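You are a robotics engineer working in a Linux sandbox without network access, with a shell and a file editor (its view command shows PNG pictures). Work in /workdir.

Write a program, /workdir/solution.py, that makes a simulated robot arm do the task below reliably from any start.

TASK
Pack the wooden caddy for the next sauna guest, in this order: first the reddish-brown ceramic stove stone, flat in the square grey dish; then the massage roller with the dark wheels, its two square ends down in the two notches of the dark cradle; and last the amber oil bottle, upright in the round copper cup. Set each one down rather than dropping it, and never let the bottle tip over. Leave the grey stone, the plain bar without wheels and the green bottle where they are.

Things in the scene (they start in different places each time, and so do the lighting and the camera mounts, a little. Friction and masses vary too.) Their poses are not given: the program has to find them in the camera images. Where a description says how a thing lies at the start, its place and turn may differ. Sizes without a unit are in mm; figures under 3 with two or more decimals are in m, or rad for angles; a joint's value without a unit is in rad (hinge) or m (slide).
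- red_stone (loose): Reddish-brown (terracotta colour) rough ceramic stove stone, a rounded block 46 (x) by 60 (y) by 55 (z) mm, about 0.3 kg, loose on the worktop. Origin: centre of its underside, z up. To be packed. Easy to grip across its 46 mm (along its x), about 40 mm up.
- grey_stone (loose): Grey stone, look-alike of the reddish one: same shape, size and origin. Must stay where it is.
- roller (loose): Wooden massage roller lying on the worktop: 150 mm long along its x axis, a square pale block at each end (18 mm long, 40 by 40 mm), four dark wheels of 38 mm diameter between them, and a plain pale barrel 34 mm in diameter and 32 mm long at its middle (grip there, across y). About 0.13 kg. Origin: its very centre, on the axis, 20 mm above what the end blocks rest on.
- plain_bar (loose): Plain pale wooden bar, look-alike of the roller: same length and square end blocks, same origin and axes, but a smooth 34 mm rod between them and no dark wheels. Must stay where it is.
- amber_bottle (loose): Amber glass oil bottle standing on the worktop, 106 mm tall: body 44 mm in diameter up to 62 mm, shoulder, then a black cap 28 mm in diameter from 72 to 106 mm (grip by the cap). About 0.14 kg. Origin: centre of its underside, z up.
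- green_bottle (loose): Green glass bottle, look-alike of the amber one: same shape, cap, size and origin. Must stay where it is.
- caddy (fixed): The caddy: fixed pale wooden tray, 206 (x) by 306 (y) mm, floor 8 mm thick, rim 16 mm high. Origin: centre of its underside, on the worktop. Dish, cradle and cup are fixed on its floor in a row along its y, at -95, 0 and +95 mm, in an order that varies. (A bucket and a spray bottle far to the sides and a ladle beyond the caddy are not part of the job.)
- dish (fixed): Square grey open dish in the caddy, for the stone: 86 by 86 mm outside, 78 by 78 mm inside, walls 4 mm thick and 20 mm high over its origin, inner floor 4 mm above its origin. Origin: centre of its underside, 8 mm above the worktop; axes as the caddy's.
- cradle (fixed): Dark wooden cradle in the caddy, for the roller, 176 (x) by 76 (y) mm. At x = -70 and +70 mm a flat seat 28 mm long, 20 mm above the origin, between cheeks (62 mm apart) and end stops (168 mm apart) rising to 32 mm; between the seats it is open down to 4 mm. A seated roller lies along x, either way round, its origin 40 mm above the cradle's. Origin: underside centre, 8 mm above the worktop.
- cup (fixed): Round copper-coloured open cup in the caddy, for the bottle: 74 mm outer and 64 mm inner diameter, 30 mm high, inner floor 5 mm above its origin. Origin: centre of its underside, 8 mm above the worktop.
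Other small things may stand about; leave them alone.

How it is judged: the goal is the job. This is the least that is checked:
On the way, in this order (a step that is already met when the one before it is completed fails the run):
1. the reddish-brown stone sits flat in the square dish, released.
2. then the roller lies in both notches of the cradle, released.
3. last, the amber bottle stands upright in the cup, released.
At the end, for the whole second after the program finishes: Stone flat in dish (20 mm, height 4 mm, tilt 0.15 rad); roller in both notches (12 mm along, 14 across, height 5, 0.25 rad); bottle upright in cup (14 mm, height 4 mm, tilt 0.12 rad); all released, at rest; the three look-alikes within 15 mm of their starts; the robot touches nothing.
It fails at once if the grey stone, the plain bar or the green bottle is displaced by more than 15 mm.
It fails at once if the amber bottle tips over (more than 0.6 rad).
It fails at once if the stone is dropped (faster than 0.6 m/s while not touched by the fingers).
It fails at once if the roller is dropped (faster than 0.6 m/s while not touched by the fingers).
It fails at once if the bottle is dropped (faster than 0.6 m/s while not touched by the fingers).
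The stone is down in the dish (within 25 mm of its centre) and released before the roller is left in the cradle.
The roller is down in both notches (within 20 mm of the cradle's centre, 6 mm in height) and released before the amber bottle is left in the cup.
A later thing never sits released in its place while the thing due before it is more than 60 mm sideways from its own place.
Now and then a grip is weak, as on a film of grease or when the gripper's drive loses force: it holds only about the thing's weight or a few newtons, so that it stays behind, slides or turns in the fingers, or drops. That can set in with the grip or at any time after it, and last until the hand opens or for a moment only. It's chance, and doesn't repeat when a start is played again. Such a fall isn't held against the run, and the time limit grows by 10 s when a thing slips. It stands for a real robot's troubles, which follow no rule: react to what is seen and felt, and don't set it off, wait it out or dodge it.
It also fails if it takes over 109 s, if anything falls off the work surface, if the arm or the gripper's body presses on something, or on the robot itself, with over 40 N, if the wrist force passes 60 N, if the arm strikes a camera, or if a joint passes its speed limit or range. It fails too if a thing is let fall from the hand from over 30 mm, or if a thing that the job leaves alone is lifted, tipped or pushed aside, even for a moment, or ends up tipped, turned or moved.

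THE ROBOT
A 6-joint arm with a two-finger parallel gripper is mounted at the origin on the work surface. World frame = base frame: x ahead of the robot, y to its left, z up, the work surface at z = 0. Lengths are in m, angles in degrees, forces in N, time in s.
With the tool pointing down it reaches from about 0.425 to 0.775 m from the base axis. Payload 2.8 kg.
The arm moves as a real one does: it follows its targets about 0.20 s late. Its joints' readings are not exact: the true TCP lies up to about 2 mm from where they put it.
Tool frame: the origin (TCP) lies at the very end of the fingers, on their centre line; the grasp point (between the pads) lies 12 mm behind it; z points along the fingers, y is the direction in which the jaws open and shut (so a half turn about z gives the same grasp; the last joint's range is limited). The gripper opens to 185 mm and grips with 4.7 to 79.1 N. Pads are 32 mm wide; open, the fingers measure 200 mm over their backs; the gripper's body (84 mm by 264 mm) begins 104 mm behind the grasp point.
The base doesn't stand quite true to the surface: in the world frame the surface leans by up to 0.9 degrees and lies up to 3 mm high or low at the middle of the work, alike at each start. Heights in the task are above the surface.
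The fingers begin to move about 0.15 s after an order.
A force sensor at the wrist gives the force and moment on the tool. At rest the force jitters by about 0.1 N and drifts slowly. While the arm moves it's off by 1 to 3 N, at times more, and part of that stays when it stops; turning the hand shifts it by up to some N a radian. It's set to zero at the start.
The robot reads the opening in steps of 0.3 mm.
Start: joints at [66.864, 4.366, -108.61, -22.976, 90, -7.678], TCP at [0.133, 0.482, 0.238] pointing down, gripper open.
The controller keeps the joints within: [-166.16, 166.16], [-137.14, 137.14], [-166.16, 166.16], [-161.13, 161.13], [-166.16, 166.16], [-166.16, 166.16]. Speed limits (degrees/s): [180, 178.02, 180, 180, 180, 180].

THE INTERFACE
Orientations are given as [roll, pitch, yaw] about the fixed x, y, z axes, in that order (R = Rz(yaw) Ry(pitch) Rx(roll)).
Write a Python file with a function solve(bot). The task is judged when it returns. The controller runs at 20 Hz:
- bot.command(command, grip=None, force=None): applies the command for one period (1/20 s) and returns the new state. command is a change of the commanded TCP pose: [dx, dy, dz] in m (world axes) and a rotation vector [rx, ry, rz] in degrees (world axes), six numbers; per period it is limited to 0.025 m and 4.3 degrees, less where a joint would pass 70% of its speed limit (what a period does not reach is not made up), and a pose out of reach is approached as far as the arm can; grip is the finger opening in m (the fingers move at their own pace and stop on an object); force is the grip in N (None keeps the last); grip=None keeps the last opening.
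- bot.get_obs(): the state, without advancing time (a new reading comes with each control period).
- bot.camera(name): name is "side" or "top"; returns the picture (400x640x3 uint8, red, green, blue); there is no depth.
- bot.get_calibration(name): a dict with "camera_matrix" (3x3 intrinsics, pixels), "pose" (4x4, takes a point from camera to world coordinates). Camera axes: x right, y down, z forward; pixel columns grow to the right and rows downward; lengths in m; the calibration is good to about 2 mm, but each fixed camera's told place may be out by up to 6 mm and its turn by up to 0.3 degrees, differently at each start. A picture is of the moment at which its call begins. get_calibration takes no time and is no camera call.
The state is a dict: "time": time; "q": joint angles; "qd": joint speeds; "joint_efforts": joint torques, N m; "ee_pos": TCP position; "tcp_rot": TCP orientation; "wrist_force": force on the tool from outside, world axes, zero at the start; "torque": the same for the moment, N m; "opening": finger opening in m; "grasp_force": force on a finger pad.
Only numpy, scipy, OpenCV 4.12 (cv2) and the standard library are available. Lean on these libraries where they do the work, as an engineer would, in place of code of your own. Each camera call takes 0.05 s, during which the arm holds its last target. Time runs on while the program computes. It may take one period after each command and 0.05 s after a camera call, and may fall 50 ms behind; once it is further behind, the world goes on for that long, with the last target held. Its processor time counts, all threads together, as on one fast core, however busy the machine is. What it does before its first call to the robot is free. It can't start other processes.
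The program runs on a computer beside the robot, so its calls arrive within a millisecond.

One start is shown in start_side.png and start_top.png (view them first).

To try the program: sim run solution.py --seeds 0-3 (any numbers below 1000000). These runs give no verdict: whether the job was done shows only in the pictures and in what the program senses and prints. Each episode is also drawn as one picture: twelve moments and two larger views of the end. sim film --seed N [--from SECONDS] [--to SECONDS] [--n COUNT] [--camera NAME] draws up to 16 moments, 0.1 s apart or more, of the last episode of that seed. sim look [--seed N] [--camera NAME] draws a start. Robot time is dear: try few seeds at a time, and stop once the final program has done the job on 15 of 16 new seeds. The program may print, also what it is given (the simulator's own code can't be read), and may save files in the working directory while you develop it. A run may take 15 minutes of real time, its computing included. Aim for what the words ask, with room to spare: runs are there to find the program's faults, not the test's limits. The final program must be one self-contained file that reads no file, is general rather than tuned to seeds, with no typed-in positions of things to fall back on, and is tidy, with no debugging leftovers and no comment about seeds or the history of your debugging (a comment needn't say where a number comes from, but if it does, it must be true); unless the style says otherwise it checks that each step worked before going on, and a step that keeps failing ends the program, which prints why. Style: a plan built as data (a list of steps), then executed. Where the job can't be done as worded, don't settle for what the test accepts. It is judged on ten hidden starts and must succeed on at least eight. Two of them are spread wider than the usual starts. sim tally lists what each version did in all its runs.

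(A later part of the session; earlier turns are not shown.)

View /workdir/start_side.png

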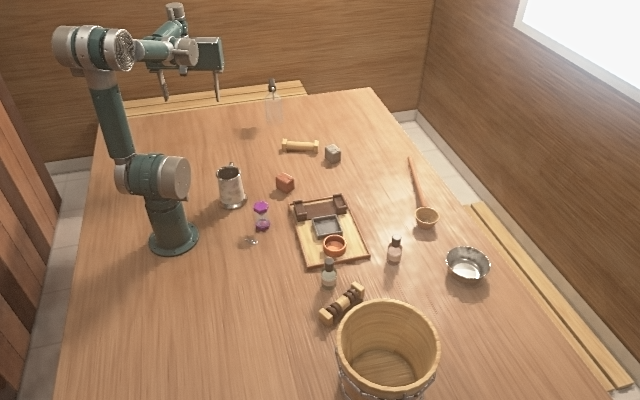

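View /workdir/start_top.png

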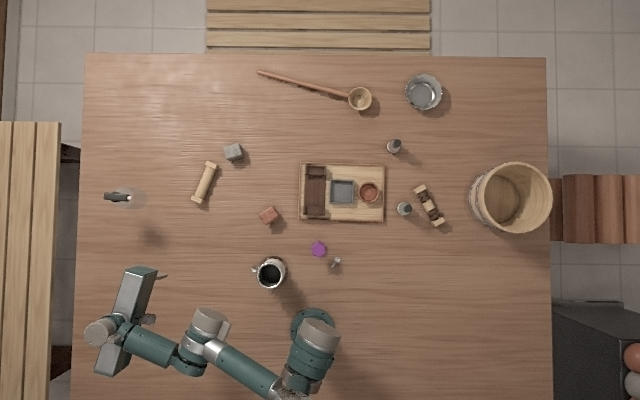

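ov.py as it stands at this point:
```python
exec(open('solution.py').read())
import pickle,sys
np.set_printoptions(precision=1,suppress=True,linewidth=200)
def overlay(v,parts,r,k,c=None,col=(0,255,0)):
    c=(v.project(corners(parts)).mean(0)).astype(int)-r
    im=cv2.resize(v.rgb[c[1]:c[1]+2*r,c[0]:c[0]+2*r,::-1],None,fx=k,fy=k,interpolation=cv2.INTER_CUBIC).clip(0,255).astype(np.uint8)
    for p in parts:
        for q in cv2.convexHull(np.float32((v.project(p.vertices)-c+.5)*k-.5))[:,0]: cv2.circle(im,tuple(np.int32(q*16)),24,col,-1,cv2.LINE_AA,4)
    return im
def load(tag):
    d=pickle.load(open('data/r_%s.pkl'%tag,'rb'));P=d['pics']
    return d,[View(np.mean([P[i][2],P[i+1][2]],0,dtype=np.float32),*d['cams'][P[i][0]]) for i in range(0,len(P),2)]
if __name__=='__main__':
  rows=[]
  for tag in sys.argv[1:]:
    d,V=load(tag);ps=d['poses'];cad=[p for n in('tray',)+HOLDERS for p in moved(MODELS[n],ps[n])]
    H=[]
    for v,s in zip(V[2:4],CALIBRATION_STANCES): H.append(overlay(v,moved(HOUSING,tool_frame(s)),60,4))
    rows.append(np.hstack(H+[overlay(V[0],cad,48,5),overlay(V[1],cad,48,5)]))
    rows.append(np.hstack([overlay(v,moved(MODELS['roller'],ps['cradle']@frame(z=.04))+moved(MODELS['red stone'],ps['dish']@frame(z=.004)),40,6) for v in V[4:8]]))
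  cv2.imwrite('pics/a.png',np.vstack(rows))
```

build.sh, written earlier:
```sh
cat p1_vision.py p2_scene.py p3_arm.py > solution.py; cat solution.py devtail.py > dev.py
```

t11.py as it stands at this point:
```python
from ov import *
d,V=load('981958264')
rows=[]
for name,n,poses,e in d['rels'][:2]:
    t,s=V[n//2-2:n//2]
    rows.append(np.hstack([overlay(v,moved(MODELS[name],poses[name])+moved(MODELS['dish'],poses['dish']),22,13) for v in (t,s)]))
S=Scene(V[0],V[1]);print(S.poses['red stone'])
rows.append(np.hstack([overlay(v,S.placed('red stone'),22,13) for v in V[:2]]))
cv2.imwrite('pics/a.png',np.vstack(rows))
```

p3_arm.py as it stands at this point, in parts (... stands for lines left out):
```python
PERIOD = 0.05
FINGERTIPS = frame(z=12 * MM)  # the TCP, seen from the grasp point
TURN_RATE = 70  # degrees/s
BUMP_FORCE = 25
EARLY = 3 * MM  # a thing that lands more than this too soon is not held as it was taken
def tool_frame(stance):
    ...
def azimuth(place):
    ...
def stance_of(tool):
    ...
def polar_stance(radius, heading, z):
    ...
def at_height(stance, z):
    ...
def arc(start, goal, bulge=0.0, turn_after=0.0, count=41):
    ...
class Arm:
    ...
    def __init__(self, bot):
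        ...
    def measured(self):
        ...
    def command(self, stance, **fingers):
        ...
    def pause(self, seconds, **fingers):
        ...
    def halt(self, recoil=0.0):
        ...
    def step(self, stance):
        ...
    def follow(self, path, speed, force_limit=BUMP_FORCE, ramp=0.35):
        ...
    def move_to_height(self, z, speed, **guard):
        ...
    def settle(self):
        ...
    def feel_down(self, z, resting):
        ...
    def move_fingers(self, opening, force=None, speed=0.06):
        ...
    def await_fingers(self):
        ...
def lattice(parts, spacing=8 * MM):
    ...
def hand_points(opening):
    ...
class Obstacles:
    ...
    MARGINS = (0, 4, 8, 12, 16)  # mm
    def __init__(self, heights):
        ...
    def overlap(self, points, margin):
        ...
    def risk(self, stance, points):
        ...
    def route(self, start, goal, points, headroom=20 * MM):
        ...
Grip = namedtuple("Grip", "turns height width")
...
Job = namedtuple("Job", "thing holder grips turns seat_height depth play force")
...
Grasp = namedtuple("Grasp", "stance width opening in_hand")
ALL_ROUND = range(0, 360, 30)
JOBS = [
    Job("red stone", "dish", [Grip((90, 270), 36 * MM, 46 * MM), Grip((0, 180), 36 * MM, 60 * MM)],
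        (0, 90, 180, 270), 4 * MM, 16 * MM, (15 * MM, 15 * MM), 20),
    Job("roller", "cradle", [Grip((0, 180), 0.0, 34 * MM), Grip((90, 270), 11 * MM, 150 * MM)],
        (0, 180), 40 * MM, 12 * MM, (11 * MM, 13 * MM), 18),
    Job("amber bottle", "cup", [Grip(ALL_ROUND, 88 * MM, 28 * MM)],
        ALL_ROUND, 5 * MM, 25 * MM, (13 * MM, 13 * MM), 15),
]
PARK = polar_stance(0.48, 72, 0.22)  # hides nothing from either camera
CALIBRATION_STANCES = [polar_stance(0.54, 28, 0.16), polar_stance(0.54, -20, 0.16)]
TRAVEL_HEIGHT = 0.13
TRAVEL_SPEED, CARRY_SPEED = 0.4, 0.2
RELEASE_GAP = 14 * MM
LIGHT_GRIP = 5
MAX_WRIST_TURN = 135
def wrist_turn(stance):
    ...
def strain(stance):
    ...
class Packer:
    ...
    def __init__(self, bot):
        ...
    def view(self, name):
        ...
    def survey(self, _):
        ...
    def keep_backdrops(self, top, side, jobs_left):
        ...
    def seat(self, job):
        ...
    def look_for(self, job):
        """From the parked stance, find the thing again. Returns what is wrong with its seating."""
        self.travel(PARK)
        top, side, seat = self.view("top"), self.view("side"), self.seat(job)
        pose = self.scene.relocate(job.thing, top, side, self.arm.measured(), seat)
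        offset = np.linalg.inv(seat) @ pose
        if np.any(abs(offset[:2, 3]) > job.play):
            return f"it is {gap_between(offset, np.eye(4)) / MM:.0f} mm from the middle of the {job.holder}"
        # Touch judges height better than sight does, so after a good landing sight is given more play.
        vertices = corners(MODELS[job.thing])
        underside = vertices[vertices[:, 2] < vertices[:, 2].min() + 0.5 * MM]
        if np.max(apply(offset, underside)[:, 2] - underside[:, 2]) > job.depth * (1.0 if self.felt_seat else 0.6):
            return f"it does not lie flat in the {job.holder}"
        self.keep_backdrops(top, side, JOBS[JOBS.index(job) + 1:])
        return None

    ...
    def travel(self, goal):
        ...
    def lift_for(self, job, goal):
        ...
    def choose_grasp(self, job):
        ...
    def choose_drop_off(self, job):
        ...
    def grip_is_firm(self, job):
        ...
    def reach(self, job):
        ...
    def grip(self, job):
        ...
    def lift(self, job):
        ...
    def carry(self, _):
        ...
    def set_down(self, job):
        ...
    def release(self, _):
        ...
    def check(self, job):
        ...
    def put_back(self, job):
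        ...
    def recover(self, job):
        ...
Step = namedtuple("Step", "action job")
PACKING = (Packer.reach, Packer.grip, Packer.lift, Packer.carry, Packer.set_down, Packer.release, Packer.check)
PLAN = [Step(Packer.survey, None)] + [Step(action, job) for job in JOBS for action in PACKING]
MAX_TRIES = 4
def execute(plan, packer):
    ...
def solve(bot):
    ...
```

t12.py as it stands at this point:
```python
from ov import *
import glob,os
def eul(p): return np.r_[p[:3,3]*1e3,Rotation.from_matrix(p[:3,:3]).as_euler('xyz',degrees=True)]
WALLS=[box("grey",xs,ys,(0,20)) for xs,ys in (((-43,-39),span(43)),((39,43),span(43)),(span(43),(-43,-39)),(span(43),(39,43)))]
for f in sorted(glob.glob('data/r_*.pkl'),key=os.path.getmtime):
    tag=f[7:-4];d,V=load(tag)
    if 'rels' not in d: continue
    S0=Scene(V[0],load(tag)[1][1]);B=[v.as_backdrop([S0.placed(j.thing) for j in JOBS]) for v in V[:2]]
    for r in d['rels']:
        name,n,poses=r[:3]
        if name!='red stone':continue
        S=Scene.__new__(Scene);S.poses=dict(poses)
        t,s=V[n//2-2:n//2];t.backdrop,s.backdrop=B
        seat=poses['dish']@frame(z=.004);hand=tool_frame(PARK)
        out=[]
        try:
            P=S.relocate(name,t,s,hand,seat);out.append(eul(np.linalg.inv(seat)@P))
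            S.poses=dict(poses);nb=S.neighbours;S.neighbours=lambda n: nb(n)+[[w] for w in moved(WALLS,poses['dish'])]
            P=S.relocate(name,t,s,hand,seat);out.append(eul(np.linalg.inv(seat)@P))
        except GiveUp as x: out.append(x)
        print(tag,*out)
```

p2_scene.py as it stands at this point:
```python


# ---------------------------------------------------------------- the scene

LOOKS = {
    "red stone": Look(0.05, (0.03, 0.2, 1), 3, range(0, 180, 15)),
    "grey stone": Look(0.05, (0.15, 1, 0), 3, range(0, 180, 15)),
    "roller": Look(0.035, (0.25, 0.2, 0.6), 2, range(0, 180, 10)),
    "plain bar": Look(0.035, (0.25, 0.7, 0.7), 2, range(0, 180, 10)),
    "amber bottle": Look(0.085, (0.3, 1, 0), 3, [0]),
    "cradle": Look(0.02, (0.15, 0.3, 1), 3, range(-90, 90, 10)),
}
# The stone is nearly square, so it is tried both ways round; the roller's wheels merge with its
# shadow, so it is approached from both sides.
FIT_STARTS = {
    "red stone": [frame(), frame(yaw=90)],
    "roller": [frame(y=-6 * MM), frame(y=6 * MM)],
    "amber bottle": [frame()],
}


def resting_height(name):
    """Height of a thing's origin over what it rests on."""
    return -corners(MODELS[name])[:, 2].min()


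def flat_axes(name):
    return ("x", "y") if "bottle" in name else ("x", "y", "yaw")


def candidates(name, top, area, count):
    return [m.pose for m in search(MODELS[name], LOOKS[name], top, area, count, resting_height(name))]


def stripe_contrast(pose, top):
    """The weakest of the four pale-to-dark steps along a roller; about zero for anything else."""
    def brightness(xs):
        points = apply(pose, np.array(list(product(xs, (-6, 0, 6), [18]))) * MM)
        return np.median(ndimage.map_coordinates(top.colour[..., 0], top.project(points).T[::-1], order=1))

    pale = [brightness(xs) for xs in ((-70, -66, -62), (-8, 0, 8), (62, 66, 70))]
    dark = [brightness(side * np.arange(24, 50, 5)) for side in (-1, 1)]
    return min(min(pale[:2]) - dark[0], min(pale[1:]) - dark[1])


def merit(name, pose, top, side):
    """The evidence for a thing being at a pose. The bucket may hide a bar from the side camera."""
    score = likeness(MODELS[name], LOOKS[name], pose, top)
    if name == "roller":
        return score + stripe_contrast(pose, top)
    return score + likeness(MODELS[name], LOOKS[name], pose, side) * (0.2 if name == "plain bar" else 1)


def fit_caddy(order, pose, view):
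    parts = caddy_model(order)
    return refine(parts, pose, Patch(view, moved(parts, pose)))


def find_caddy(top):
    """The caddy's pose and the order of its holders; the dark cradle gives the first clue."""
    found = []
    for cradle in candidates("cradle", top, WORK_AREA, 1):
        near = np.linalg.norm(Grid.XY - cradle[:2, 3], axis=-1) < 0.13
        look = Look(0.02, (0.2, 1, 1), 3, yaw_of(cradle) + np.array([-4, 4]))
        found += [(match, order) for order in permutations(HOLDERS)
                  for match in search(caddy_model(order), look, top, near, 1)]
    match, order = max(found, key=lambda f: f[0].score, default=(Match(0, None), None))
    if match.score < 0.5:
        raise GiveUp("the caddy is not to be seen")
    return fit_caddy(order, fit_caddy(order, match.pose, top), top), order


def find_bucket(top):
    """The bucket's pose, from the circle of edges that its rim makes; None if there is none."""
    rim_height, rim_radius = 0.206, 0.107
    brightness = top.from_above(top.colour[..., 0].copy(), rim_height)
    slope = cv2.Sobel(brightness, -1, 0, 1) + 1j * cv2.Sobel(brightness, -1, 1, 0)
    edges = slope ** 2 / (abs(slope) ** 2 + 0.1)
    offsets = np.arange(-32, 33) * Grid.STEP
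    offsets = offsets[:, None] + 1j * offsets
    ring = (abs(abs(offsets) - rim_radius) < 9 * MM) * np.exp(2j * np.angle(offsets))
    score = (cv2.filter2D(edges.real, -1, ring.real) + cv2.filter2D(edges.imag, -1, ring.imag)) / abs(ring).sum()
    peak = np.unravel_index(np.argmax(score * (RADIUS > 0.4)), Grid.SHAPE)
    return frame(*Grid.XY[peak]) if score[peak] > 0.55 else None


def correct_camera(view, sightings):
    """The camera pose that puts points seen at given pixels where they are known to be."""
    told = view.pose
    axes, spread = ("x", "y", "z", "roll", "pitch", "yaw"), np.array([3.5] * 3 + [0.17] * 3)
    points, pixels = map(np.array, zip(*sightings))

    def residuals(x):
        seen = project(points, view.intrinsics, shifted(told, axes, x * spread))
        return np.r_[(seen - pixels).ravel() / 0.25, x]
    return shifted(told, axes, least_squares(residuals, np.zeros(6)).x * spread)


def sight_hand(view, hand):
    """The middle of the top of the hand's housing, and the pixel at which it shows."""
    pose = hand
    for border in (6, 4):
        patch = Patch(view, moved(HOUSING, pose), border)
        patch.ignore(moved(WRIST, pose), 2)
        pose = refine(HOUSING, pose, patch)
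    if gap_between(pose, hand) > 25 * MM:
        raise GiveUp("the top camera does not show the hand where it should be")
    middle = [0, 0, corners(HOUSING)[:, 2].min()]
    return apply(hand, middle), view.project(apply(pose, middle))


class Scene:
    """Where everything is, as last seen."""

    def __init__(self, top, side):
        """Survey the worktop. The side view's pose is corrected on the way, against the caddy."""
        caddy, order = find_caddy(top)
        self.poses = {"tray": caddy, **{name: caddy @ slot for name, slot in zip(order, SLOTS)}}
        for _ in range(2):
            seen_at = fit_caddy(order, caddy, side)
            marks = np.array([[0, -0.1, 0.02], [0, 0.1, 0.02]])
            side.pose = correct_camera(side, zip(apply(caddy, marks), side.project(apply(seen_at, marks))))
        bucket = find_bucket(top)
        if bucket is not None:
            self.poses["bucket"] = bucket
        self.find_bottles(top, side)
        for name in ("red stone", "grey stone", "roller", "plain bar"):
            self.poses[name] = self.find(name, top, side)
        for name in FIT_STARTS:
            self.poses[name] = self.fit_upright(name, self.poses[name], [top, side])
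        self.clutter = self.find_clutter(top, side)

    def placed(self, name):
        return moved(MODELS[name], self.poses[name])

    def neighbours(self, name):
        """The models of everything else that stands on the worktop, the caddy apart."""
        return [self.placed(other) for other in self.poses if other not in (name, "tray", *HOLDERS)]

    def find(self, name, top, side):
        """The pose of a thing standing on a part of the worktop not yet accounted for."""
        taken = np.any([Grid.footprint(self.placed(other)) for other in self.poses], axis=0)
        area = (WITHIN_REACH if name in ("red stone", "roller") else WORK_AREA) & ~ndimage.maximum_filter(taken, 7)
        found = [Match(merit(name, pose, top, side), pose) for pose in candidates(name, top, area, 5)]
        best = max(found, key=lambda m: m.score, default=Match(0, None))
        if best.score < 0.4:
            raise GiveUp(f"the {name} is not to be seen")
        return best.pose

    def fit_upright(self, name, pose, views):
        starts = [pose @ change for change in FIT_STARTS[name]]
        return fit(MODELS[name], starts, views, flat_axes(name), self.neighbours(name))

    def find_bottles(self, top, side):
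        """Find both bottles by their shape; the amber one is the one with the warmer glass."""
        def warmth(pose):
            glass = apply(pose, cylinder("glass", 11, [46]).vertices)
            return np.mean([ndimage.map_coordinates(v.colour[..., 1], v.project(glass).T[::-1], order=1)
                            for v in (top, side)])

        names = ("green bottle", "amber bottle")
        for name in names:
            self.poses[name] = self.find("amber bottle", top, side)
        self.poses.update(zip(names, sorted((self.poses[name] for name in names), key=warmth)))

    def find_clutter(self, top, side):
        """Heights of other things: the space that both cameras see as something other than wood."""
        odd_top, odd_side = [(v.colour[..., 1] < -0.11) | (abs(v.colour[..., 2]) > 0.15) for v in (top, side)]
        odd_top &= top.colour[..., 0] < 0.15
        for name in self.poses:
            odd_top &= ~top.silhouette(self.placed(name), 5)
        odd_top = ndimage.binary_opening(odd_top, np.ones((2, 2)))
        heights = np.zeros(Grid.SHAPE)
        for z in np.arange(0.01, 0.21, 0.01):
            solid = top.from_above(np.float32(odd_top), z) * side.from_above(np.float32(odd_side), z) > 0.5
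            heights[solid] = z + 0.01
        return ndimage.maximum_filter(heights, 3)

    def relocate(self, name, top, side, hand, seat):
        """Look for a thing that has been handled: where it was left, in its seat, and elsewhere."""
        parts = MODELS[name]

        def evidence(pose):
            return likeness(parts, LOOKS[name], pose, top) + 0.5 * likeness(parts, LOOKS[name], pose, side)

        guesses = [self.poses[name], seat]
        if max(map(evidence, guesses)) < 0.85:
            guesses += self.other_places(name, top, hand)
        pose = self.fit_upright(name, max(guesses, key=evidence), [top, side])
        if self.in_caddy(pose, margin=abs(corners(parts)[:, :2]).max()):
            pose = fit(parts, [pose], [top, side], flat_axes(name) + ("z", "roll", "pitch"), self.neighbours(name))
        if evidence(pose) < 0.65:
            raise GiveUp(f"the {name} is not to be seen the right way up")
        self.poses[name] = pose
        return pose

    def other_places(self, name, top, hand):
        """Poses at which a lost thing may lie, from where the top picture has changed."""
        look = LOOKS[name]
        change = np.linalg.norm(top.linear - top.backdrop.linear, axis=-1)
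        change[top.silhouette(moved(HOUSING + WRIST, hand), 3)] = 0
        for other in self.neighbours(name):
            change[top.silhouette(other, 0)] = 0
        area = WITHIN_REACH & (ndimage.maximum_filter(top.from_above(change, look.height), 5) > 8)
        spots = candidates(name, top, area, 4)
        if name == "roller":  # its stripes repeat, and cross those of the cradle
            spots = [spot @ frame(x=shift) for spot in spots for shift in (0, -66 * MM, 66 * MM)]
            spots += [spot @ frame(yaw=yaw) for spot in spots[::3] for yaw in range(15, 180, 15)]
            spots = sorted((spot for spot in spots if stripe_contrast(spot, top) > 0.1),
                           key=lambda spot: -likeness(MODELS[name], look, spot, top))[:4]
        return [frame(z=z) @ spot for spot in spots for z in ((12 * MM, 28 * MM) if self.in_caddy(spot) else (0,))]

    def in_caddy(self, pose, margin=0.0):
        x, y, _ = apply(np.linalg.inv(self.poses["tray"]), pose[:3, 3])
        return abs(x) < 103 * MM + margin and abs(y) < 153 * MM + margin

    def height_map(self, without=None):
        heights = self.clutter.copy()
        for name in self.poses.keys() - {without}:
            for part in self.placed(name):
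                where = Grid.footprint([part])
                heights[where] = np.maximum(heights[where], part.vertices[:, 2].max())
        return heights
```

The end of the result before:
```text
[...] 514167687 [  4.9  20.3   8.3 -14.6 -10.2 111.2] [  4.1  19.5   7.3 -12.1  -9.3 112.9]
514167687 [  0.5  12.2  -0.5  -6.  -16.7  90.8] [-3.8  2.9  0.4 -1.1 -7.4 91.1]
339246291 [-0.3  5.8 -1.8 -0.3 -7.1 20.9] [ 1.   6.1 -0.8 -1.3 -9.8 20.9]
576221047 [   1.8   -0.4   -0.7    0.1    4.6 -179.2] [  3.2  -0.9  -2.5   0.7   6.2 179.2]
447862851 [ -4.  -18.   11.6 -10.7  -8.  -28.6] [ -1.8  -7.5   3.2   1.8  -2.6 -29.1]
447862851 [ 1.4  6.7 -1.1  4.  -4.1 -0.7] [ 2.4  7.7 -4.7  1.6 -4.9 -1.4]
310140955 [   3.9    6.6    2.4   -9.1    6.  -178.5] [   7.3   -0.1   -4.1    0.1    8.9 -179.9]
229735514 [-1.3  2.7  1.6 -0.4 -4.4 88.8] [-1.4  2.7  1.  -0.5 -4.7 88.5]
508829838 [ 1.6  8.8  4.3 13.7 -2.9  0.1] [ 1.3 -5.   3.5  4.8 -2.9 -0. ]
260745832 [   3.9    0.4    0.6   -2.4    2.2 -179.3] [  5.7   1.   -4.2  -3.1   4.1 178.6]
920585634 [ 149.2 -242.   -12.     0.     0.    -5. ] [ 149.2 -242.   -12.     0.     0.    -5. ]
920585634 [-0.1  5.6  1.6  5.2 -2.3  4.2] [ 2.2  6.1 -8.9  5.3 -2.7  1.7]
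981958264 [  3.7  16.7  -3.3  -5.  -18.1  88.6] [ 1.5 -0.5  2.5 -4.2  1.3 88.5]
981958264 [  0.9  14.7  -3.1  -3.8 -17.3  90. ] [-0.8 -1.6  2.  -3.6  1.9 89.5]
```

```bash
cd /workdir && cat > t11.py <<'E'
from ov import *
rows=[]
for tag,ks in (('514167687',(0,1,2)),('447862851',(0,1)),('508829838',(0,)),('310140955',(0,)),('339246291',(0,))):
  d,V=load(tag)
  for k in ks:
    name,n,poses=d['rels'][k][:3]
    t,s=V[n//2-2:n//2]
    rows.append(cv2.putText(np.hstack([overlay(v,moved(MODELS['dish'],poses['dish']@frame(z=.01)),22,8) for v in (t,s)]),tag+' %d'%k,(5,20),0,.7,(255,255,255),2))
cv2.imwrite('pics/a.png',np.vstack([np.hstack(rows[i:i+2]) for i in range(0,8,2)]))
E
python3 t11.py
```

View /workdir/pics/a.png

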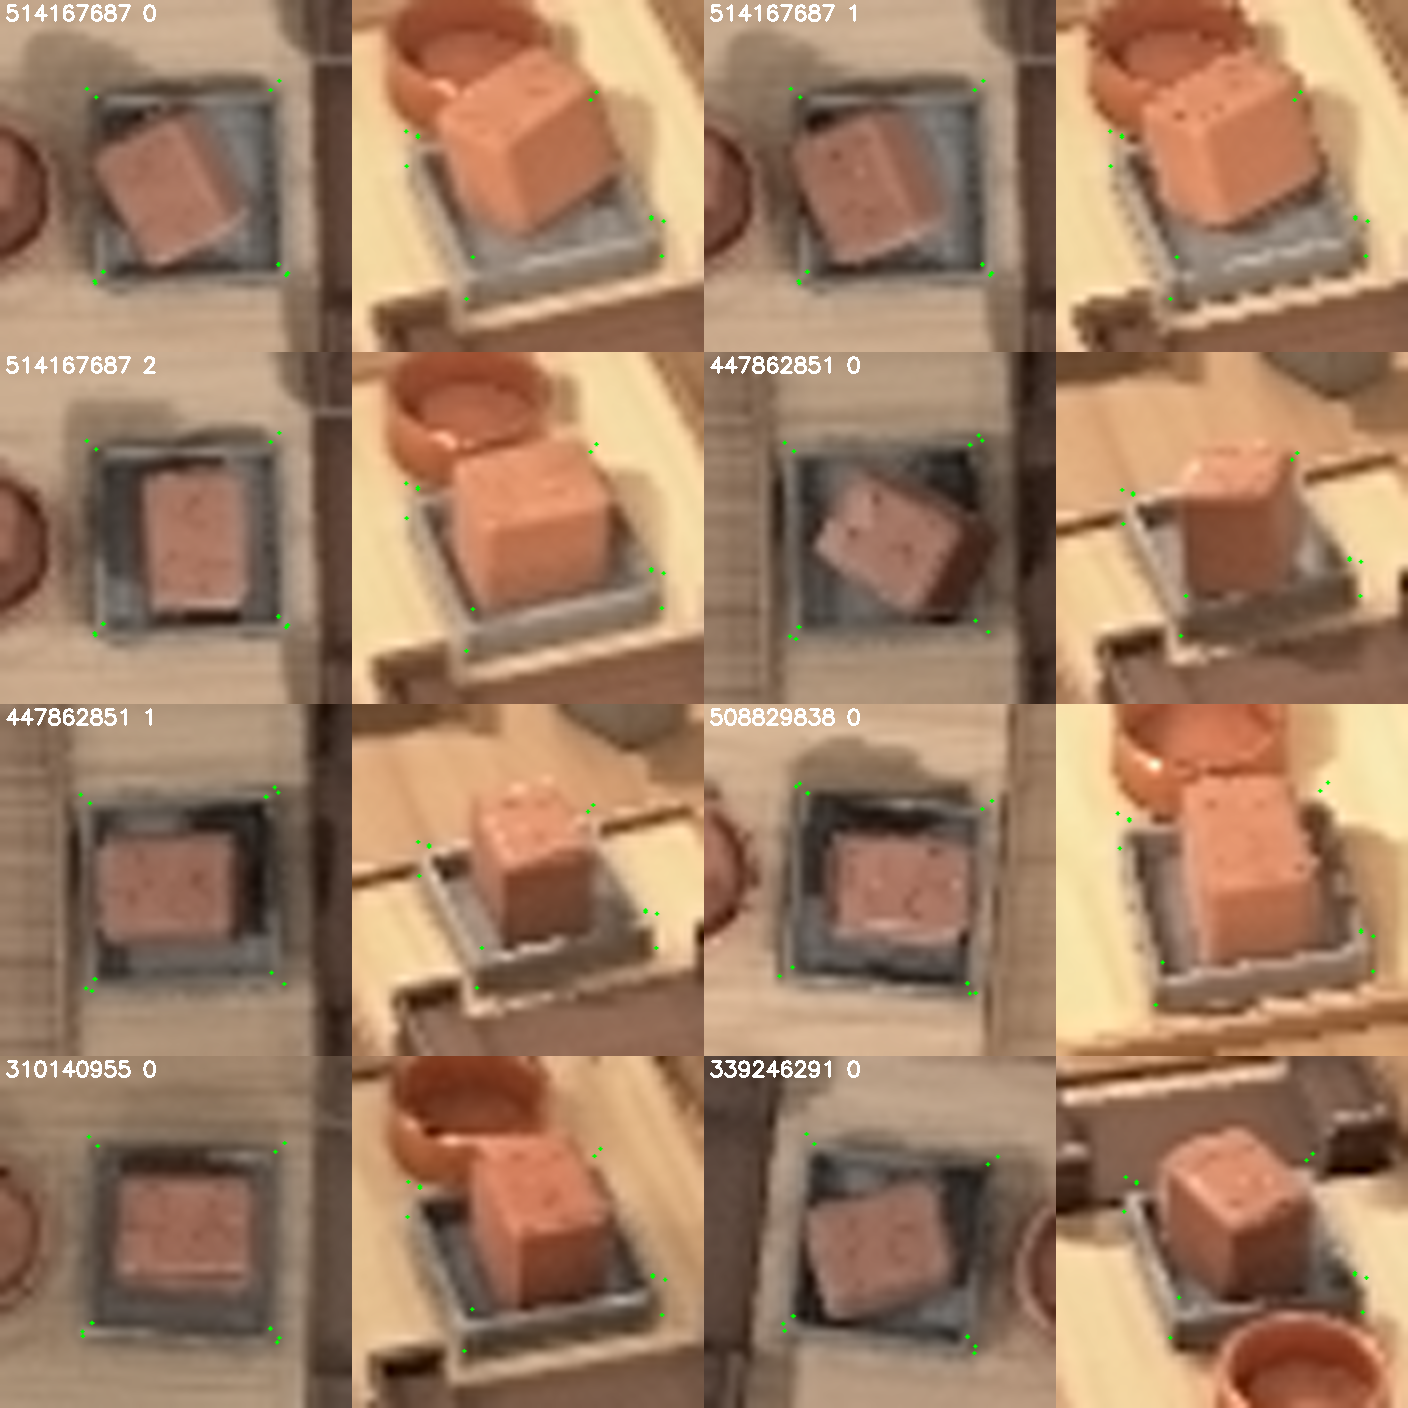

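```bash
cd /workdir && python3 - <<'E'
s=open('p3_arm.py').read()
old=s[s.index("        offset = np.linalg.inv(seat) @ pose\n"):s.index("        underside = vertices[")]
new='''        offset, vertices = np.linalg.inv(seat) @ pose, corners(MODELS[job.thing])
        # The holder's walls hide the underside, so the thing's place is judged at its middle.
        off_centre = apply(offset, vertices.mean(0))[:2]
        if np.any(abs(off_centre) > job.play):
            return f"it is {np.linalg.norm(off_centre) / MM:.0f} mm from the middle of the {job.holder}"
        # Touch judges height better than sight does, so after a good landing sight is given more play.
'''
open('p3_arm.py','w').write(s.replace(old,new))
E
sh build.sh
cat > t13.py <<'E'
from ov import *
import glob,os
for f in sorted(glob.glob('data/r_*.pkl'),key=os.path.getmtime):
    tag=f[7:-4];d,V=load(tag)
    if 'rels' not in d: continue
    S0=Scene(V[0],load(tag)[1][1]);B=[v.as_backdrop([S0.placed(j.thing) for j in JOBS]) for v in V[:2]];last=None
    for r in d['rels']:
        name,n,poses=r[:3];k=[j.thing for j in JOBS].index(name);job=JOBS[k]
        if last and last[0]!=name: B=[v.as_backdrop([S0.placed(q.thing) for q in JOBS[k:]]) for v in last[1]]
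        S=Scene.__new__(Scene);S.poses=dict(poses)
        t,s=V[n//2-2:n//2];t.backdrop,s.backdrop=B;last=name,(t,s)
        seat=poses[job.holder]@frame(z=job.seat_height)
        try: P=S.relocate(name,t,s,tool_frame(PARK),seat)
        except GiveUp as x: print(tag,x);continue
        o=np.linalg.inv(seat)@P;v=corners(MODELS[name]);u=v[v[:,2]<v[:,2].min()+5e-4]
        print(tag,name,o[:2,3]*1e3,apply(o,v.mean(0))[:2]*1e3,'rise %.1f / %.0f'%(np.max(apply(o,u)[:,2]-u[:,2])*1e3,job.depth*1e3))
E
python3 t13.py | sort -k2,2 -s
```

```text
987127629 amber bottle [ 3.9 -1.4] [ 2.8 -0.5] rise 1.4 / 25
514167687 amber bottle [ 2.4 -2. ] [ 2.3 -2.6] rise 9.8 / 25
339246291 amber bottle [0.2 1. ] [-1.6  0.8] rise -2.2 / 25
576221047 amber bottle [-0.4  0.1] [-0.6 -1.6] rise 1.5 / 25
447862851 amber bottle [0.  1.2] [-0.6  0.2] rise 6.7 / 25
310140955 amber bottle [ 0.1 -3.4] [-0.4 -4.6] rise 6.3 / 25
229735514 amber bottle [-128.9  219.9] [-128.9  219.9] rise -13.0 / 25
229735514 amber bottle [ 1.2 -1.3] [ 0.3 -1.6] rise 9.5 / 25
260745832 amber bottle [-2.4 -6.2] [-4.5 -7.2] rise 8.1 / 25
920585634 amber bottle [ 35.4 150.1] [ 35.4 150.1] rise -13.0 / 25
920585634 amber bottle [ 0.4 -3.7] [-1.5 -3.9] rise 1.6 / 25
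981958264 amber bottle [-1.3  0.7] [-1.   0.6] rise 6.2 / 25
987127629 red stone [1.6 2.5] [0.9 0.7] rise 3.1 / 16
661954831 red stone [3.2 2.7] [0.8 0.8] rise 3.5 / 16
514167687 red stone [ 6.3 17.7] [-0.2 11.9] rise 20.0 / 16
514167687 red stone [ 4.9 20.3] [ 0.2 13.5] rise 19.4 / 16
514167687 red stone [ 0.5 12.2] [-2.1  4.4] rise 8.8 / 16
339246291 red stone [-0.3  5.8] [-3.5  4.7] rise 1.0 / 16
576221047 red stone [ 1.8 -0.4] [-0.3 -0.4] rise 1.1 / 16
447862851 red stone [ -4. -18.] [ -4.9 -11.8] rise 20.0 / 16
447862851 red stone [1.4 6.7] [-0.5  4.9] rise 2.5 / 16
310140955 red stone [3.9 6.6] [1.2 2.2] rise 9.2 / 16
229735514 red stone [-1.3  2.7] [-1.5  0.6] rise 3.5 / 16
508829838 red stone [1.6 8.8] [0.3 2.4] rise 12.3 / 16
260745832 red stone [3.9 0.4] [ 2.9 -0.7] rise 2.6 / 16
920585634 red stone [ 149.2 -242. ] [ 149.2 -242. ] rise -12.0 / 16
920585634 red stone [-0.1  5.6] [-1.   3.1] rise 5.1 / 16
981958264 red stone [ 3.7 16.7] [1.1 8.4] rise 5.9 / 16
981958264 red stone [ 0.9 14.7] [-0.8  6.7] rise 5.3 / 16
987127629 roller [6.1 4.4] [6.1 4.4] rise 5.1 / 12
661954831 roller [-4.  53.1] [-4.  53.1] rise 12.4 / 12
661954831 roller [-3.1 55.3] [-3.1 55.3] rise 25.8 / 12
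514167687 roller [-2.5 -1.8] [-2.5 -1.8] rise 4.3 / 12
339246291 roller [-0.1  7.2] [-0.1  7.2] rise 1.1 / 12
576221047 roller [  17.4 -120.7] [  17.4 -120.7] rise -24.1 / 12
576221047 roller [1.1 3.5] [1.1 3.5] rise 3.5 / 12
447862851 roller [-0.7 -0.5] [-0.7 -0.5] rise 3.8 / 12
310140955 roller [-24.  -16.5] [-24.  -16.5] rise 19.6 / 12
310140955 roller [ 5.3 -0.3] [ 5.3 -0.3] rise 3.2 / 12
229735514 roller [-2.1 -1.4] [-2.1 -1.4] rise 4.2 / 12
508829838 roller [ 1.7 -2.4] [ 1.7 -2.4] rise 6.3 / 12
260745832 roller [-142.   329.4] [-142.   329.4] rise -28.0 / 12
260745832 roller [ 1.3 -0.9] [ 1.3 -0.9] rise 2.7 / 12
920585634 roller [ 4.3 -2.8] [ 4.3 -2.8] rise 2.8 / 12
981958264 roller [-1.8  0.5] [-1.8  0.5] rise 3.6 / 12
508829838 the amber bottle is not to be seen the right way up
508829838 the amber bottle is not to be seen the right way up
508829838 the amber bottle is not to be seen the right way up
508829838 the amber bottle is not to be seen the right way up
```

```bash
cd /workdir && sim run solution.py --seeds 212-215; sim tally | tail -1
```

```text
seed 212: ran (68.18 s, 5.58 s of it while the program computed)
  peaks (forces smoothed over 0.04 s; joint_speed as a share of its limit): {'wrist_N': 8.34, 'joint_speed': 0.37}
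  printed:
    roller: the grip is weak; taking a fresh one
    Done: stone, roller and bottle were each seen in their place.
seed 213: ran (61.91 s, 6.16 s of it while the program computed)
  peaks (forces smoothed over 0.04 s; joint_speed as a share of its limit): {'wrist_N': 7.53, 'joint_speed': 0.37}
  printed:
    Done: stone, roller and bottle were each seen in their place.
seed 214: ran (69.49 s, 6.14 s of it while the program computed)
  peaks (forces smoothed over 0.04 s; joint_speed as a share of its limit): {'wrist_N': 7.29, 'joint_speed': 0.28}
  printed:
    Done: stone, roller and bottle were each seen in their place.
seed 215: ran (56.04 s, 5.24 s of it while the program computed)
  peaks (forces smoothed over 0.04 s; joint_speed as a share of its limit): {'wrist_N': 6.67, 'joint_speed': 0.31}
  printed:
    amber bottle: lift failed: it slipped out of the fingers
    Stopped: the amber bottle is not to be seen the right way up
seed 212 drawn, picture: /workdir/pics/film_78_212.png
seed 213 drawn, picture: /workdir/pics/film_78_213.png
seed 214 drawn, picture: /workdir/pics/film_78_214.png
seed 215 drawn, picture: /workdir/pics/film_78_215.png
4 run
version 15, solution.py as it stands: 4 runs, on seeds 212-215; peak wrist force 8 N, highest fall 0 mm, largest shift of a thing to be left alone 0 mm
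```

View /workdir/pics/film_78_215.png

```bash
cd /workdir && sim film --seed 215 --from 49 --to 54 --n 16 --camera side
```

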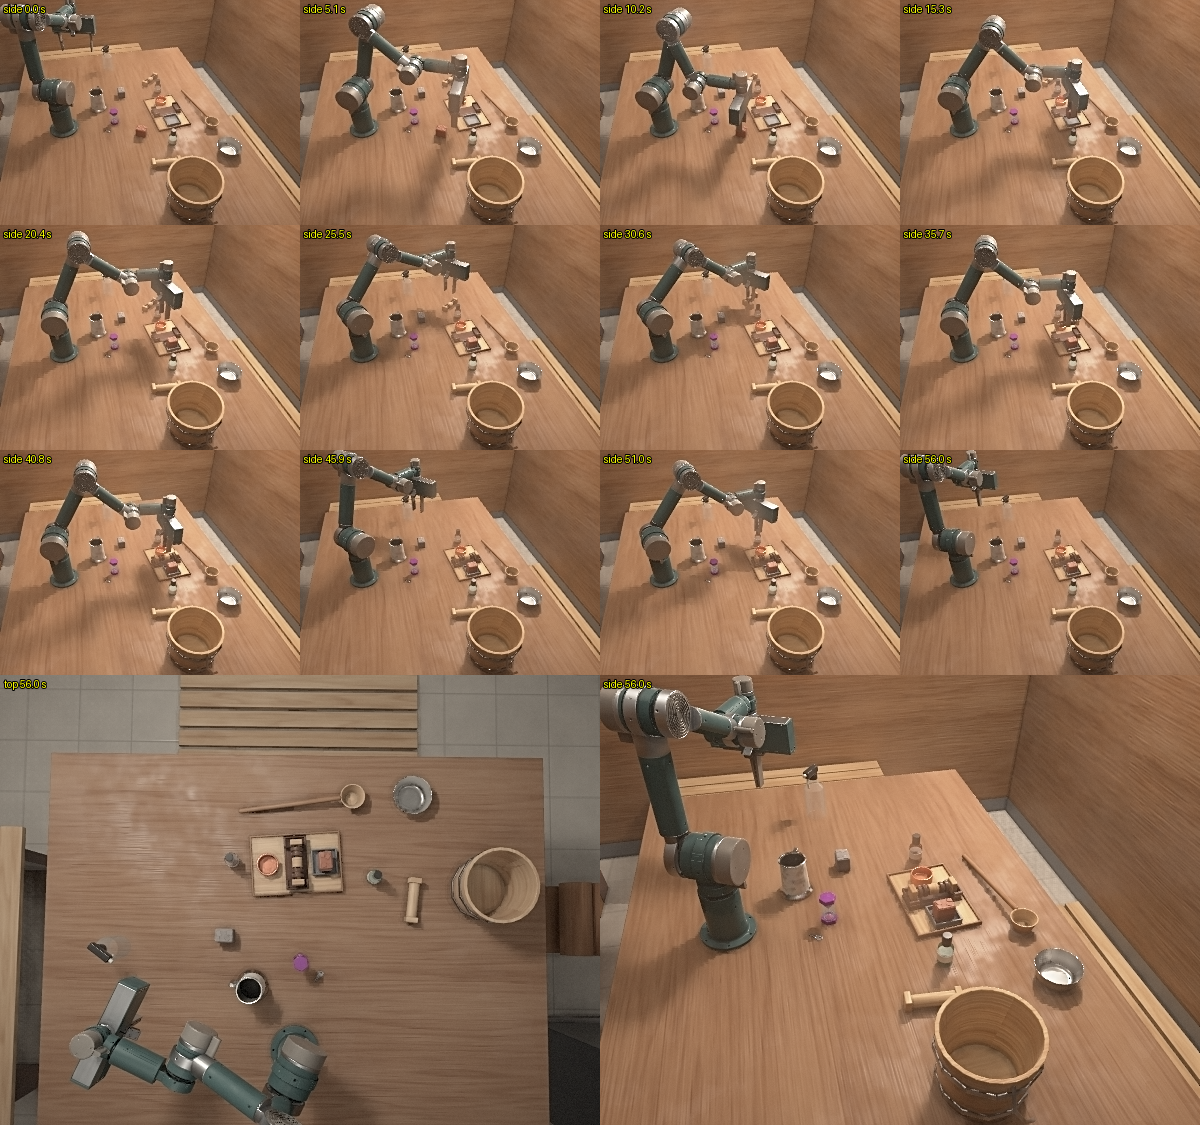

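```text
picture: /workdir/pics/part_0_215.png
```

```bash
cd /workdir && cat grab.py t5.py; ls data | head -80
```

```text
import numpy as np, time, os, pickle
def solve(bot):
    d={}
    for n in ("top","side"):
        d[n]=[bot.camera(n) for _ in range(3)]
        d[n+"_cal"]=bot.get_calibration(n)
    d["obs"]=bot.get_obs()
    pickle.dump(d,open("data/g_%d.pkl"%time.time_ns(),"wb"))
exec(open('p1_vision.py').read()+open('p2_scene.py').read())
import pickle,glob,time,sys
from multiprocessing import Pool
np.set_printoptions(precision=2,suppress=True,linewidth=250)
M=[]
def DBG(n,f):
    m=[x.score for x in f]
    o=np.argsort(m)[::-1]; k=2 if n=='amber bottle' and len(M)%6==0 else 1; M.append((m[o[0]],m[o[k]],o[0]))
def one(f):
    t=time.process_time();d=pickle.load(open(f,'rb'))
    top,side=[View(np.mean(d[n],0,dtype=np.float32),d[n+'_cal']['camera_matrix'],np.linalg.inv(WORKTOP)@d[n+'_cal']['pose']) for n in('top','side')]
    S=Scene(top,side)
    im=top.from_above(top.rgb,.04).astype(np.uint8)[...,::-1].copy()
    for n,c in {'red stone':(0,0,255),'grey stone':(255,255,255),'roller':(255,0,255),'plain bar':(255,255,0),'amber bottle':(0,200,255),'green bottle':(0,255,0),'dish':(255,0,0),'cup':(0,0,255)}.items():
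        cv2.drawContours(im,cv2.findContours(np.uint8(ndimage.maximum_filter(Grid.footprint(S.placed(n)),7)),0,1)[0],-1,c,1)
    return S.poses,side.pose,im[::-1,::-1][:,30:-30],CC[-1],0,time.process_time()-t
if __name__=='__main__':
    R=Pool(4).map(one,sorted(glob.glob('data/g_*')))
    pickle.dump([r[:2] for r in R],open('data/poses.pkl','wb'))
    cv2.imwrite('pics/a.png',np.vstack([np.hstack([r[2] for r in R[i:i+5]]) for i in range(0,40,5)]))
    C=np.array([r[3] for r in R]);print(C[:,1]/C[:,0]);print(np.array([r[5] for r in R]))ex1.pkl
g_1799218979402950182.pkl
g_1799218979476746939.pkl
g_1799218991117965131.pkl
g_1799218991979921812.pkl
g_1799218991985188533.pkl
g_1799218992146578534.pkl
g_1799218994692617165.pkl
g_1799218996186697965.pkl
g_1799218996204267621.pkl
g_1799218996456029754.pkl
g_1799218998436579574.pkl
g_1799219000050837292.pkl
g_1799219000242800969.pkl
g_1799219000446043696.pkl
g_1799219001960405402.pkl
g_1799219003112541287.pkl
g_1799220246677321170.pkl
g_1799220246771643376.pkl
g_1799220246859231326.pkl
g_1799220246961984178.pkl
g_1799220253851845281.pkl
g_1799220253953709358.pkl
g_1799220254475866608.pkl
g_1799220254586656426.pkl
g_1799220260745551953.pkl
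g_1799220260791927424.pkl
g_1799220260938885294.pkl
g_1799220261011775731.pkl
g_1799220266780717388.pkl
g_1799220266946471476.pkl
g_1799220267219123217.pkl
g_1799220267252672413.pkl
g_1799220272792691498.pkl
g_1799220272882893652.pkl
g_1799220272959212966.pkl
g_1799220273406534570.pkl
g_1799220278303764915.pkl
g_1799220278974934137.pkl
g_1799220279255240681.pkl
g_1799220279478573152.pkl
poses.pkl
r_218311934.pkl
r_229735514.pkl
r_260745832.pkl
r_293544781.pkl
r_310140955.pkl
r_339246291.pkl
r_447862851.pkl
r_484705116.pkl
r_508829838.pkl
r_514167687.pkl
r_543013743.pkl
r_576221047.pkl
r_661954831.pkl
r_718323352.pkl
r_920585634.pkl
r_944306554.pkl
r_981958264.pkl
r_987127629.pkl
```

```bash
cd /workdir && sim run grab.py --seeds 215 | tail -3; cat > t14.py <<'E'
from ov import *
import glob,os
from multiprocessing import Pool
np.set_printoptions(precision=2)
def ev(n,p,t,s): return likeness(MODELS[n],LOOKS[n],p,t),likeness(MODELS[n],LOOKS[n],p,s)
def one(f):
    d=pickle.load(open(f,'rb'))
    top,side=[View(np.mean(d[n],0,dtype=np.float32),d[n+'_cal']['camera_matrix'],np.linalg.inv(WORKTOP)@d[n+'_cal']['pose']) for n in('top','side')]
    S=Scene(top,side)
    for v in (top,side): v.backdrop=v.as_backdrop([S.placed(j.thing) for j in JOBS])
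    return [x for j in JOBS for a,b in [ev(j.thing,S.poses[j.thing],top,side)] for x in (a,b,a+b/2)]
print(np.array(Pool(4).map(one,sorted(glob.glob('data/g_*')))))
for f in sorted(glob.glob('data/r_*.pkl'),key=os.path.getmtime):
    tag=f[7:-4];d,V=load(tag)
    if 'rels' not in d: continue
    S0=Scene(V[0],load(tag)[1][1]);B=[v.as_backdrop([S0.placed(j.thing) for j in JOBS]) for v in V[:2]];last=None
    V[0].backdrop,V[1].backdrop=B
    e0={j.thing:np.array(ev(j.thing,S0.poses[j.thing],*V[:2])) for j in JOBS}
    for r in d['rels']:
        name,n,poses=r[:3];k=[j.thing for j in JOBS].index(name);job=JOBS[k]
        if last and last[0]!=name: B=[v.as_backdrop([S0.placed(q.thing) for q in JOBS[k:]]) for v in last[1]]
        S=Scene.__new__(Scene);S.poses=dict(poses)
        t,s=V[n//2-2:n//2];t.backdrop,s.backdrop=B;last=name,(t,s)
        seat=poses[job.holder]@frame(z=job.seat_height)
        _f=fit;got=[]
        def fit(*a): got.append(_f(*a));return got[-1]
        try: S.relocate(name,t,s,tool_frame(PARK),seat)
        except GiveUp as x: pass
        fit=_f;e=np.array(ev(name,got[-1],t,s))
        print(name,tag,e0[name],e,'%.2f ratio %.2f'%(e@[1,.5],e@[1,.5]/(e0[name]@[1,.5])))
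E
python3 t14.py
```

```text
seed 215: ran (1.6 s)
  peaks (forces smoothed over 0.04 s; joint_speed as a share of its limit): {'wrist_N': 0.15, 'joint_speed': 0.0}
1 run
[[0.82 0.74 1.2  0.58 0.46 0.81 0.62 0.42 0.84]
 [0.86 0.75 1.24 0.59 0.41 0.8  0.66 0.42 0.87]
 [0.83 0.79 1.23 0.71 0.26 0.84 0.44 0.28 0.58]
 [0.8  0.64 1.12 0.72 0.52 0.98 0.39 0.26 0.52]
 [0.85 0.84 1.27 0.68 0.55 0.95 0.62 0.41 0.82]
 [0.72 0.58 1.01 0.6  0.52 0.85 0.53 0.35 0.71]
 [0.83 0.83 1.25 0.66 0.52 0.92 0.57 0.38 0.76]
 [0.76 0.73 1.13 0.7  0.48 0.94 0.58 0.39 0.78]
 [0.81 0.81 1.21 0.6  0.58 0.89 0.47 0.5  0.72]
 [0.84 0.76 1.22 0.66 0.3  0.81 0.62 0.4  0.82]
 [0.82 0.77 1.2  0.72 0.53 0.99 0.54 0.4  0.74]
 [0.85 0.81 1.26 0.62 0.61 0.93 0.48 0.39 0.68]
 [0.78 0.84 1.2  0.77 0.68 1.11 0.64 0.48 0.88]
 [0.78 0.58 1.08 0.69 0.29 0.83 0.33 0.28 0.46]
 [0.81 0.71 1.17 0.64 0.52 0.9  0.55 0.44 0.77]
 [0.85 0.88 1.29 0.56 0.53 0.82 0.53 0.5  0.79]
 [0.76 0.74 1.14 0.64 0.64 0.96 0.58 0.46 0.81]
 [0.82 0.81 1.22 0.71 0.55 0.98 0.57 0.48 0.81]
 [0.86 0.82 1.27 0.74 0.63 1.05 0.6  0.4  0.8 ]
 [0.82 0.83 1.24 0.69 0.66 1.03 0.45 0.54 0.72]
 [0.81 0.77 1.19 0.64 0.48 0.88 0.58 0.33 0.74]
 [0.83 0.84 1.25 0.57 0.62 0.88 0.69 0.54 0.96]
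 [0.76 0.7  1.11 0.61 0.43 0.82 0.49 0.28 0.63]
 [0.84 0.81 1.24 0.76 0.63 1.07 0.59 0.4  0.78]
 [0.79 0.7  1.14 0.68 0.62 0.99 0.49 0.51 0.74]
 [0.76 0.67 1.09 0.53 0.67 0.86 0.65 0.44 0.87]
 [0.83 0.72 1.19 0.65 0.33 0.81 0.55 0.43 0.76]
 [0.82 0.85 1.25 0.72 0.61 1.03 0.65 0.44 0.87]
 [0.79 0.7  1.14 0.62 0.26 0.75 0.63 0.41 0.84]
 [0.86 0.68 1.2  0.67 0.27 0.81 0.62 0.22 0.73]
 [0.87 0.87 1.3  0.71 0.59 1.01 0.52 0.49 0.77]
 [0.76 0.78 1.15 0.61 0.59 0.91 0.57 0.41 0.78]
 [0.82 0.81 1.22 0.59 0.34 0.76 0.57 0.35 0.74]
 [0.84 0.79 1.23 0.57 0.42 0.78 0.52 0.32 0.68]
 [0.84 0.85 1.26 0.66 0.3  0.81 0.52 0.43 0.74]
 [0.85 0.85 1.28 0.67 0.61 0.97 0.45 0.4  0.65]
 [0.84 0.83 1.25 0.64 0.58 0.93 0.63 0.42 0.84]
 [0.79 0.74 1.16 0.63 0.44 0.85 0.46 0.33 0.63]
 [0.76 0.69 1.1  0.71 0.56 0.99 0.6  0.43 0.81]
 [0.87 0.78 1.26 0.59 0.38 0.78 0.56 0.36 0.74]
 [0.8  0.7  1.15 0.61 0.34 0.78 0.36 0.31 0.52]]
Traceback (most recent call last):
  File "/workdir/t14.py", line 29, in <module>
    fit=_f;e=np.array(ev(name,got[-1],t,s))
                              ~~~^^^^
IndexError: list index out of range
```

```bash
cd /workdir && python3 - <<'E'
s=open('t14.py').read()
s=s.replace("print(np.array(Pool","0 and print(np.array(Pool").replace("from ov import *","from ov import *\nimport ov").replace("_f=fit;got=[]","_f=ov.fit;got=[]").replace("def fit(*a): got.append(_f(*a));return got[-1]","ov.fit=lambda *a:(got.append(_f(*a)),got[-1])[1]").replace("fit=_f;e","ov.fit=_f;e")
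open('t14.py','w').write(s)
E
python3 t14.py | sort -s -k1,1
```

```text
amber bottle 987127629 [0.58 0.39] [0.68 0.78] 1.07 ratio 1.38
amber bottle 514167687 [0.46 0.51] [0.68 0.82] 1.09 ratio 1.52
amber bottle 339246291 [0.63 0.42] [0.64 0.78] 1.03 ratio 1.24
amber bottle 576221047 [0.54 0.41] [0.67 0.74] 1.04 ratio 1.41
amber bottle 447862851 [0.62 0.4 ] [0.61 0.75] 0.98 ratio 1.20
amber bottle 310140955 [0.57 0.37] [0.66 0.79] 1.06 ratio 1.40
amber bottle 229735514 [0.64 0.48] [0.63 0.48] 0.87 ratio 0.99
amber bottle 229735514 [0.64 0.48] [0.73 0.79] 1.13 ratio 1.29
amber bottle 508829838 [0.48 0.39] [0.38 0.41] 0.59 ratio 0.88
amber bottle 508829838 [0.48 0.39] [0.4 0.4] 0.60 ratio 0.89
amber bottle 508829838 [0.48 0.39] [0.39 0.41] 0.59 ratio 0.87
amber bottle 508829838 [0.48 0.39] [0.39 0.42] 0.60 ratio 0.89
amber bottle 260745832 [0.31 0.28] [0.69 0.79] 1.09 ratio 2.43
amber bottle 920585634 [0.56 0.43] [0.53 0.44] 0.75 ratio 0.97
amber bottle 920585634 [0.56 0.43] [0.64 0.8 ] 1.04 ratio 1.33
amber bottle 981958264 [0.59 0.59] [0.64 0.84] 1.07 ratio 1.20
red stone 987127629 [0.76 0.73] [0.71 0.82] 1.13 ratio 1.00
red stone 661954831 [0.83 0.77] [0.72 0.76] 1.10 ratio 0.90
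red stone 514167687 [0.81 0.81] [0.79 0.83] 1.21 ratio 1.00
red stone 514167687 [0.81 0.81] [0.79 0.82] 1.19 ratio 0.99
red stone 514167687 [0.81 0.81] [0.74 0.83] 1.16 ratio 0.96
red stone 339246291 [0.82 0.74] [0.71 0.88] 1.14 ratio 0.96
red stone 576221047 [0.81 0.76] [0.72 0.71] 1.07 ratio 0.90
red stone 447862851 [0.83 0.76] [0.74 0.77] 1.13 ratio 0.93
red stone 447862851 [0.83 0.76] [0.75 0.77] 1.14 ratio 0.94
red stone 310140955 [0.83 0.84] [0.75 0.85] 1.17 ratio 0.94
red stone 229735514 [0.78 0.84] [0.66 0.73] 1.02 ratio 0.85
red stone 508829838 [0.85 0.81] [0.75 0.81] 1.16 ratio 0.92
red stone 260745832 [0.78 0.59] [0.76 0.69] 1.11 ratio 1.03
red stone 920585634 [0.8  0.71] [0.8  0.69] 1.15 ratio 0.99
red stone 920585634 [0.8  0.71] [0.75 0.78] 1.14 ratio 0.98
red stone 981958264 [0.79 0.84] [0.72 0.86] 1.15 ratio 0.95
red stone 981958264 [0.79 0.84] [0.72 0.73] 1.08 ratio 0.89
roller 987127629 [0.68 0.48] [0.71 0.72] 1.07 ratio 1.15
roller 661954831 [0.67 0.31] [0.74 0.62] 1.05 ratio 1.27
roller 661954831 [0.67 0.31] [0.75 0.67] 1.08 ratio 1.32
roller 514167687 [0.59 0.57] [0.59 0.74] 0.96 ratio 1.10
roller 339246291 [0.58 0.47] [0.66 0.65] 0.99 ratio 1.21
roller 576221047 [0.73 0.53] [0.7  0.56] 0.98 ratio 0.99
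roller 576221047 [0.73 0.53] [0.66 0.65] 0.98 ratio 0.99
roller 447862851 [0.67 0.31] [0.68 0.7 ] 1.03 ratio 1.25
roller 310140955 [0.66 0.51] [0.79 0.71] 1.15 ratio 1.25
roller 310140955 [0.66 0.51] [0.81 0.68] 1.15 ratio 1.25
roller 229735514 [0.77 0.68] [0.64 0.65] 0.96 ratio 0.86
roller 508829838 [0.62 0.61] [0.66 0.72] 1.02 ratio 1.10
roller 260745832 [0.69 0.31] [0.69 0.28] 0.83 ratio 0.99
roller 260745832 [0.69 0.31] [0.61 0.73] 0.97 ratio 1.15
roller 920585634 [0.64 0.51] [0.71 0.64] 1.03 ratio 1.15
roller 981958264 [0.53 0.58] [0.62 0.75] 1.00 ratio 1.21
```

```bash
cd /workdir && python3 - <<'E'
s=open('p2_scene.py').read()
s=s.replace('''def fit_caddy(order, pose, view):''','''def visibility(name, top, side, pose):
    """How well a thing shows at a pose, in both pictures together."""
    return likeness(MODELS[name], LOOKS[name], pose, top) + 0.5 * likeness(MODELS[name], LOOKS[name], pose, side)


def fit_caddy(order, pose, view):''',1)
s=s.replace('''        self.clutter = self.find_clutter(top, side)
''','''        self.first_visibility = {name: visibility(name, top, side, self.poses[name]) for name in FIT_STARTS}
        self.clutter = self.find_clutter(top, side)
''',1)
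old=s[s.index("        parts = MODELS[name]\n\n        def evidence"):s.index("        guesses = [self.poses[name], seat]")]
s=s.replace(old,"        parts, evidence = MODELS[name], partial(visibility, name, top, side)\n")
s=s.replace('''        if evidence(pose) < 0.65:
            raise GiveUp(f"the {name} is not to be seen the right way up")''','''        if evidence(pose) < 0.6 * self.first_visibility[name]:
            raise GiveUp(f"the {name} is no longer to be seen")''')
open('p2_scene.py','w').write(s)
E
sh build.sh
cat > t15.py <<'E'
from ov import *
import glob,os,copy
from multiprocessing import Pool
def one(f):
    out=[];tag=f[7:-4];d,V=load(tag)
    if 'rels' not in d: return out
    S0=Scene(V[0],load(tag)[1][1]);B=[v.as_backdrop([S0.placed(j.thing) for j in JOBS]) for v in V[:2]]
    r=[r for r in d['rels'] if r[0]=='red stone'][-1];n=r[1]
    t,s=V[n//2-2:n//2];t.backdrop,s.backdrop=B
    for job in JOBS[1:]:
      seat=S0.poses[job.holder]@frame(z=job.seat_height)
      for lost in (0,1):
        S=copy.copy(S0);S.poses=dict(r[2]);S.poses['red stone']=S.poses['dish']@frame(z=.004)
        if lost: S.poses[job.thing]=seat
        try: P=S.relocate(job.thing,t,s,tool_frame(PARK),seat);x='%.1f mm  %.2f/%.2f'%(gap_between(P,S0.poses[job.thing])*1e3,visibility(job.thing,t,s,P),S0.first_visibility[job.thing])
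        except GiveUp as e: x=e
        out.append(f'{job.thing} {lost} {tag} {x}')
    return out
print('\n'.join(sorted(sum(Pool(4).map(one,glob.glob('data/r_*.pkl')),[]))))
E
python3 t15.py
```

```text
amber bottle 0 229735514 0.4 mm  0.87/0.87
amber bottle 0 260745832 201.7 mm  0.63/0.45
amber bottle 0 310140955 0.8 mm  0.76/0.75
amber bottle 0 339246291 2.0 mm  0.83/0.83
amber bottle 0 447862851 0.1 mm  0.82/0.82
amber bottle 0 508829838 0.7 mm  0.65/0.66
amber bottle 0 514167687 369.9 mm  0.47/0.71
amber bottle 0 576221047 0.3 mm  0.72/0.74
amber bottle 0 661954831 0.2 mm  0.82/0.81
amber bottle 0 920585634 1.6 mm  0.78/0.77
amber bottle 0 981958264 0.5 mm  0.89/0.88
amber bottle 0 987127629 432.4 mm  0.74/0.78
amber bottle 1 229735514 0.2 mm  0.87/0.87
amber bottle 1 260745832 201.7 mm  0.63/0.45
amber bottle 1 310140955 1.3 mm  0.75/0.75
amber bottle 1 339246291 1.5 mm  0.83/0.83
amber bottle 1 447862851 0.1 mm  0.82/0.82
amber bottle 1 508829838 0.6 mm  0.65/0.66
amber bottle 1 514167687 369.9 mm  0.47/0.71
amber bottle 1 576221047 0.4 mm  0.72/0.74
amber bottle 1 661954831 0.2 mm  0.82/0.81
amber bottle 1 920585634 1.6 mm  0.78/0.77
amber bottle 1 981958264 0.3 mm  0.89/0.88
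amber bottle 1 987127629 432.4 mm  0.74/0.78
roller 0 229735514 0.2 mm  1.11/1.11
roller 0 260745832 0.1 mm  0.84/0.84
roller 0 310140955 0.3 mm  0.92/0.92
roller 0 339246291 0.1 mm  0.81/0.81
roller 0 447862851 0.0 mm  0.82/0.83
roller 0 508829838 0.4 mm  0.91/0.93
roller 0 514167687 0.5 mm  0.88/0.88
roller 0 576221047 0.7 mm  0.98/0.99
roller 0 661954831 0.4 mm  0.83/0.82
roller 0 920585634 0.3 mm  0.89/0.90
roller 0 981958264 0.1 mm  0.83/0.83
roller 0 987127629 0.2 mm  0.95/0.92
roller 1 229735514 0.1 mm  1.11/1.11
roller 1 260745832 0.1 mm  0.84/0.84
roller 1 310140955 0.4 mm  0.92/0.92
roller 1 339246291 6.2 mm  0.83/0.81
roller 1 447862851 0.1 mm  0.82/0.83
roller 1 508829838 0.1 mm  0.91/0.93
roller 1 514167687 0.3 mm  0.87/0.88
roller 1 576221047 0.3 mm  0.98/0.99
roller 1 661954831 0.5 mm  0.83/0.82
roller 1 920585634 0.1 mm  0.89/0.90
roller 1 981958264 0.4 mm  0.83/0.83
roller 1 987127629 0.2 mm  0.95/0.92
```

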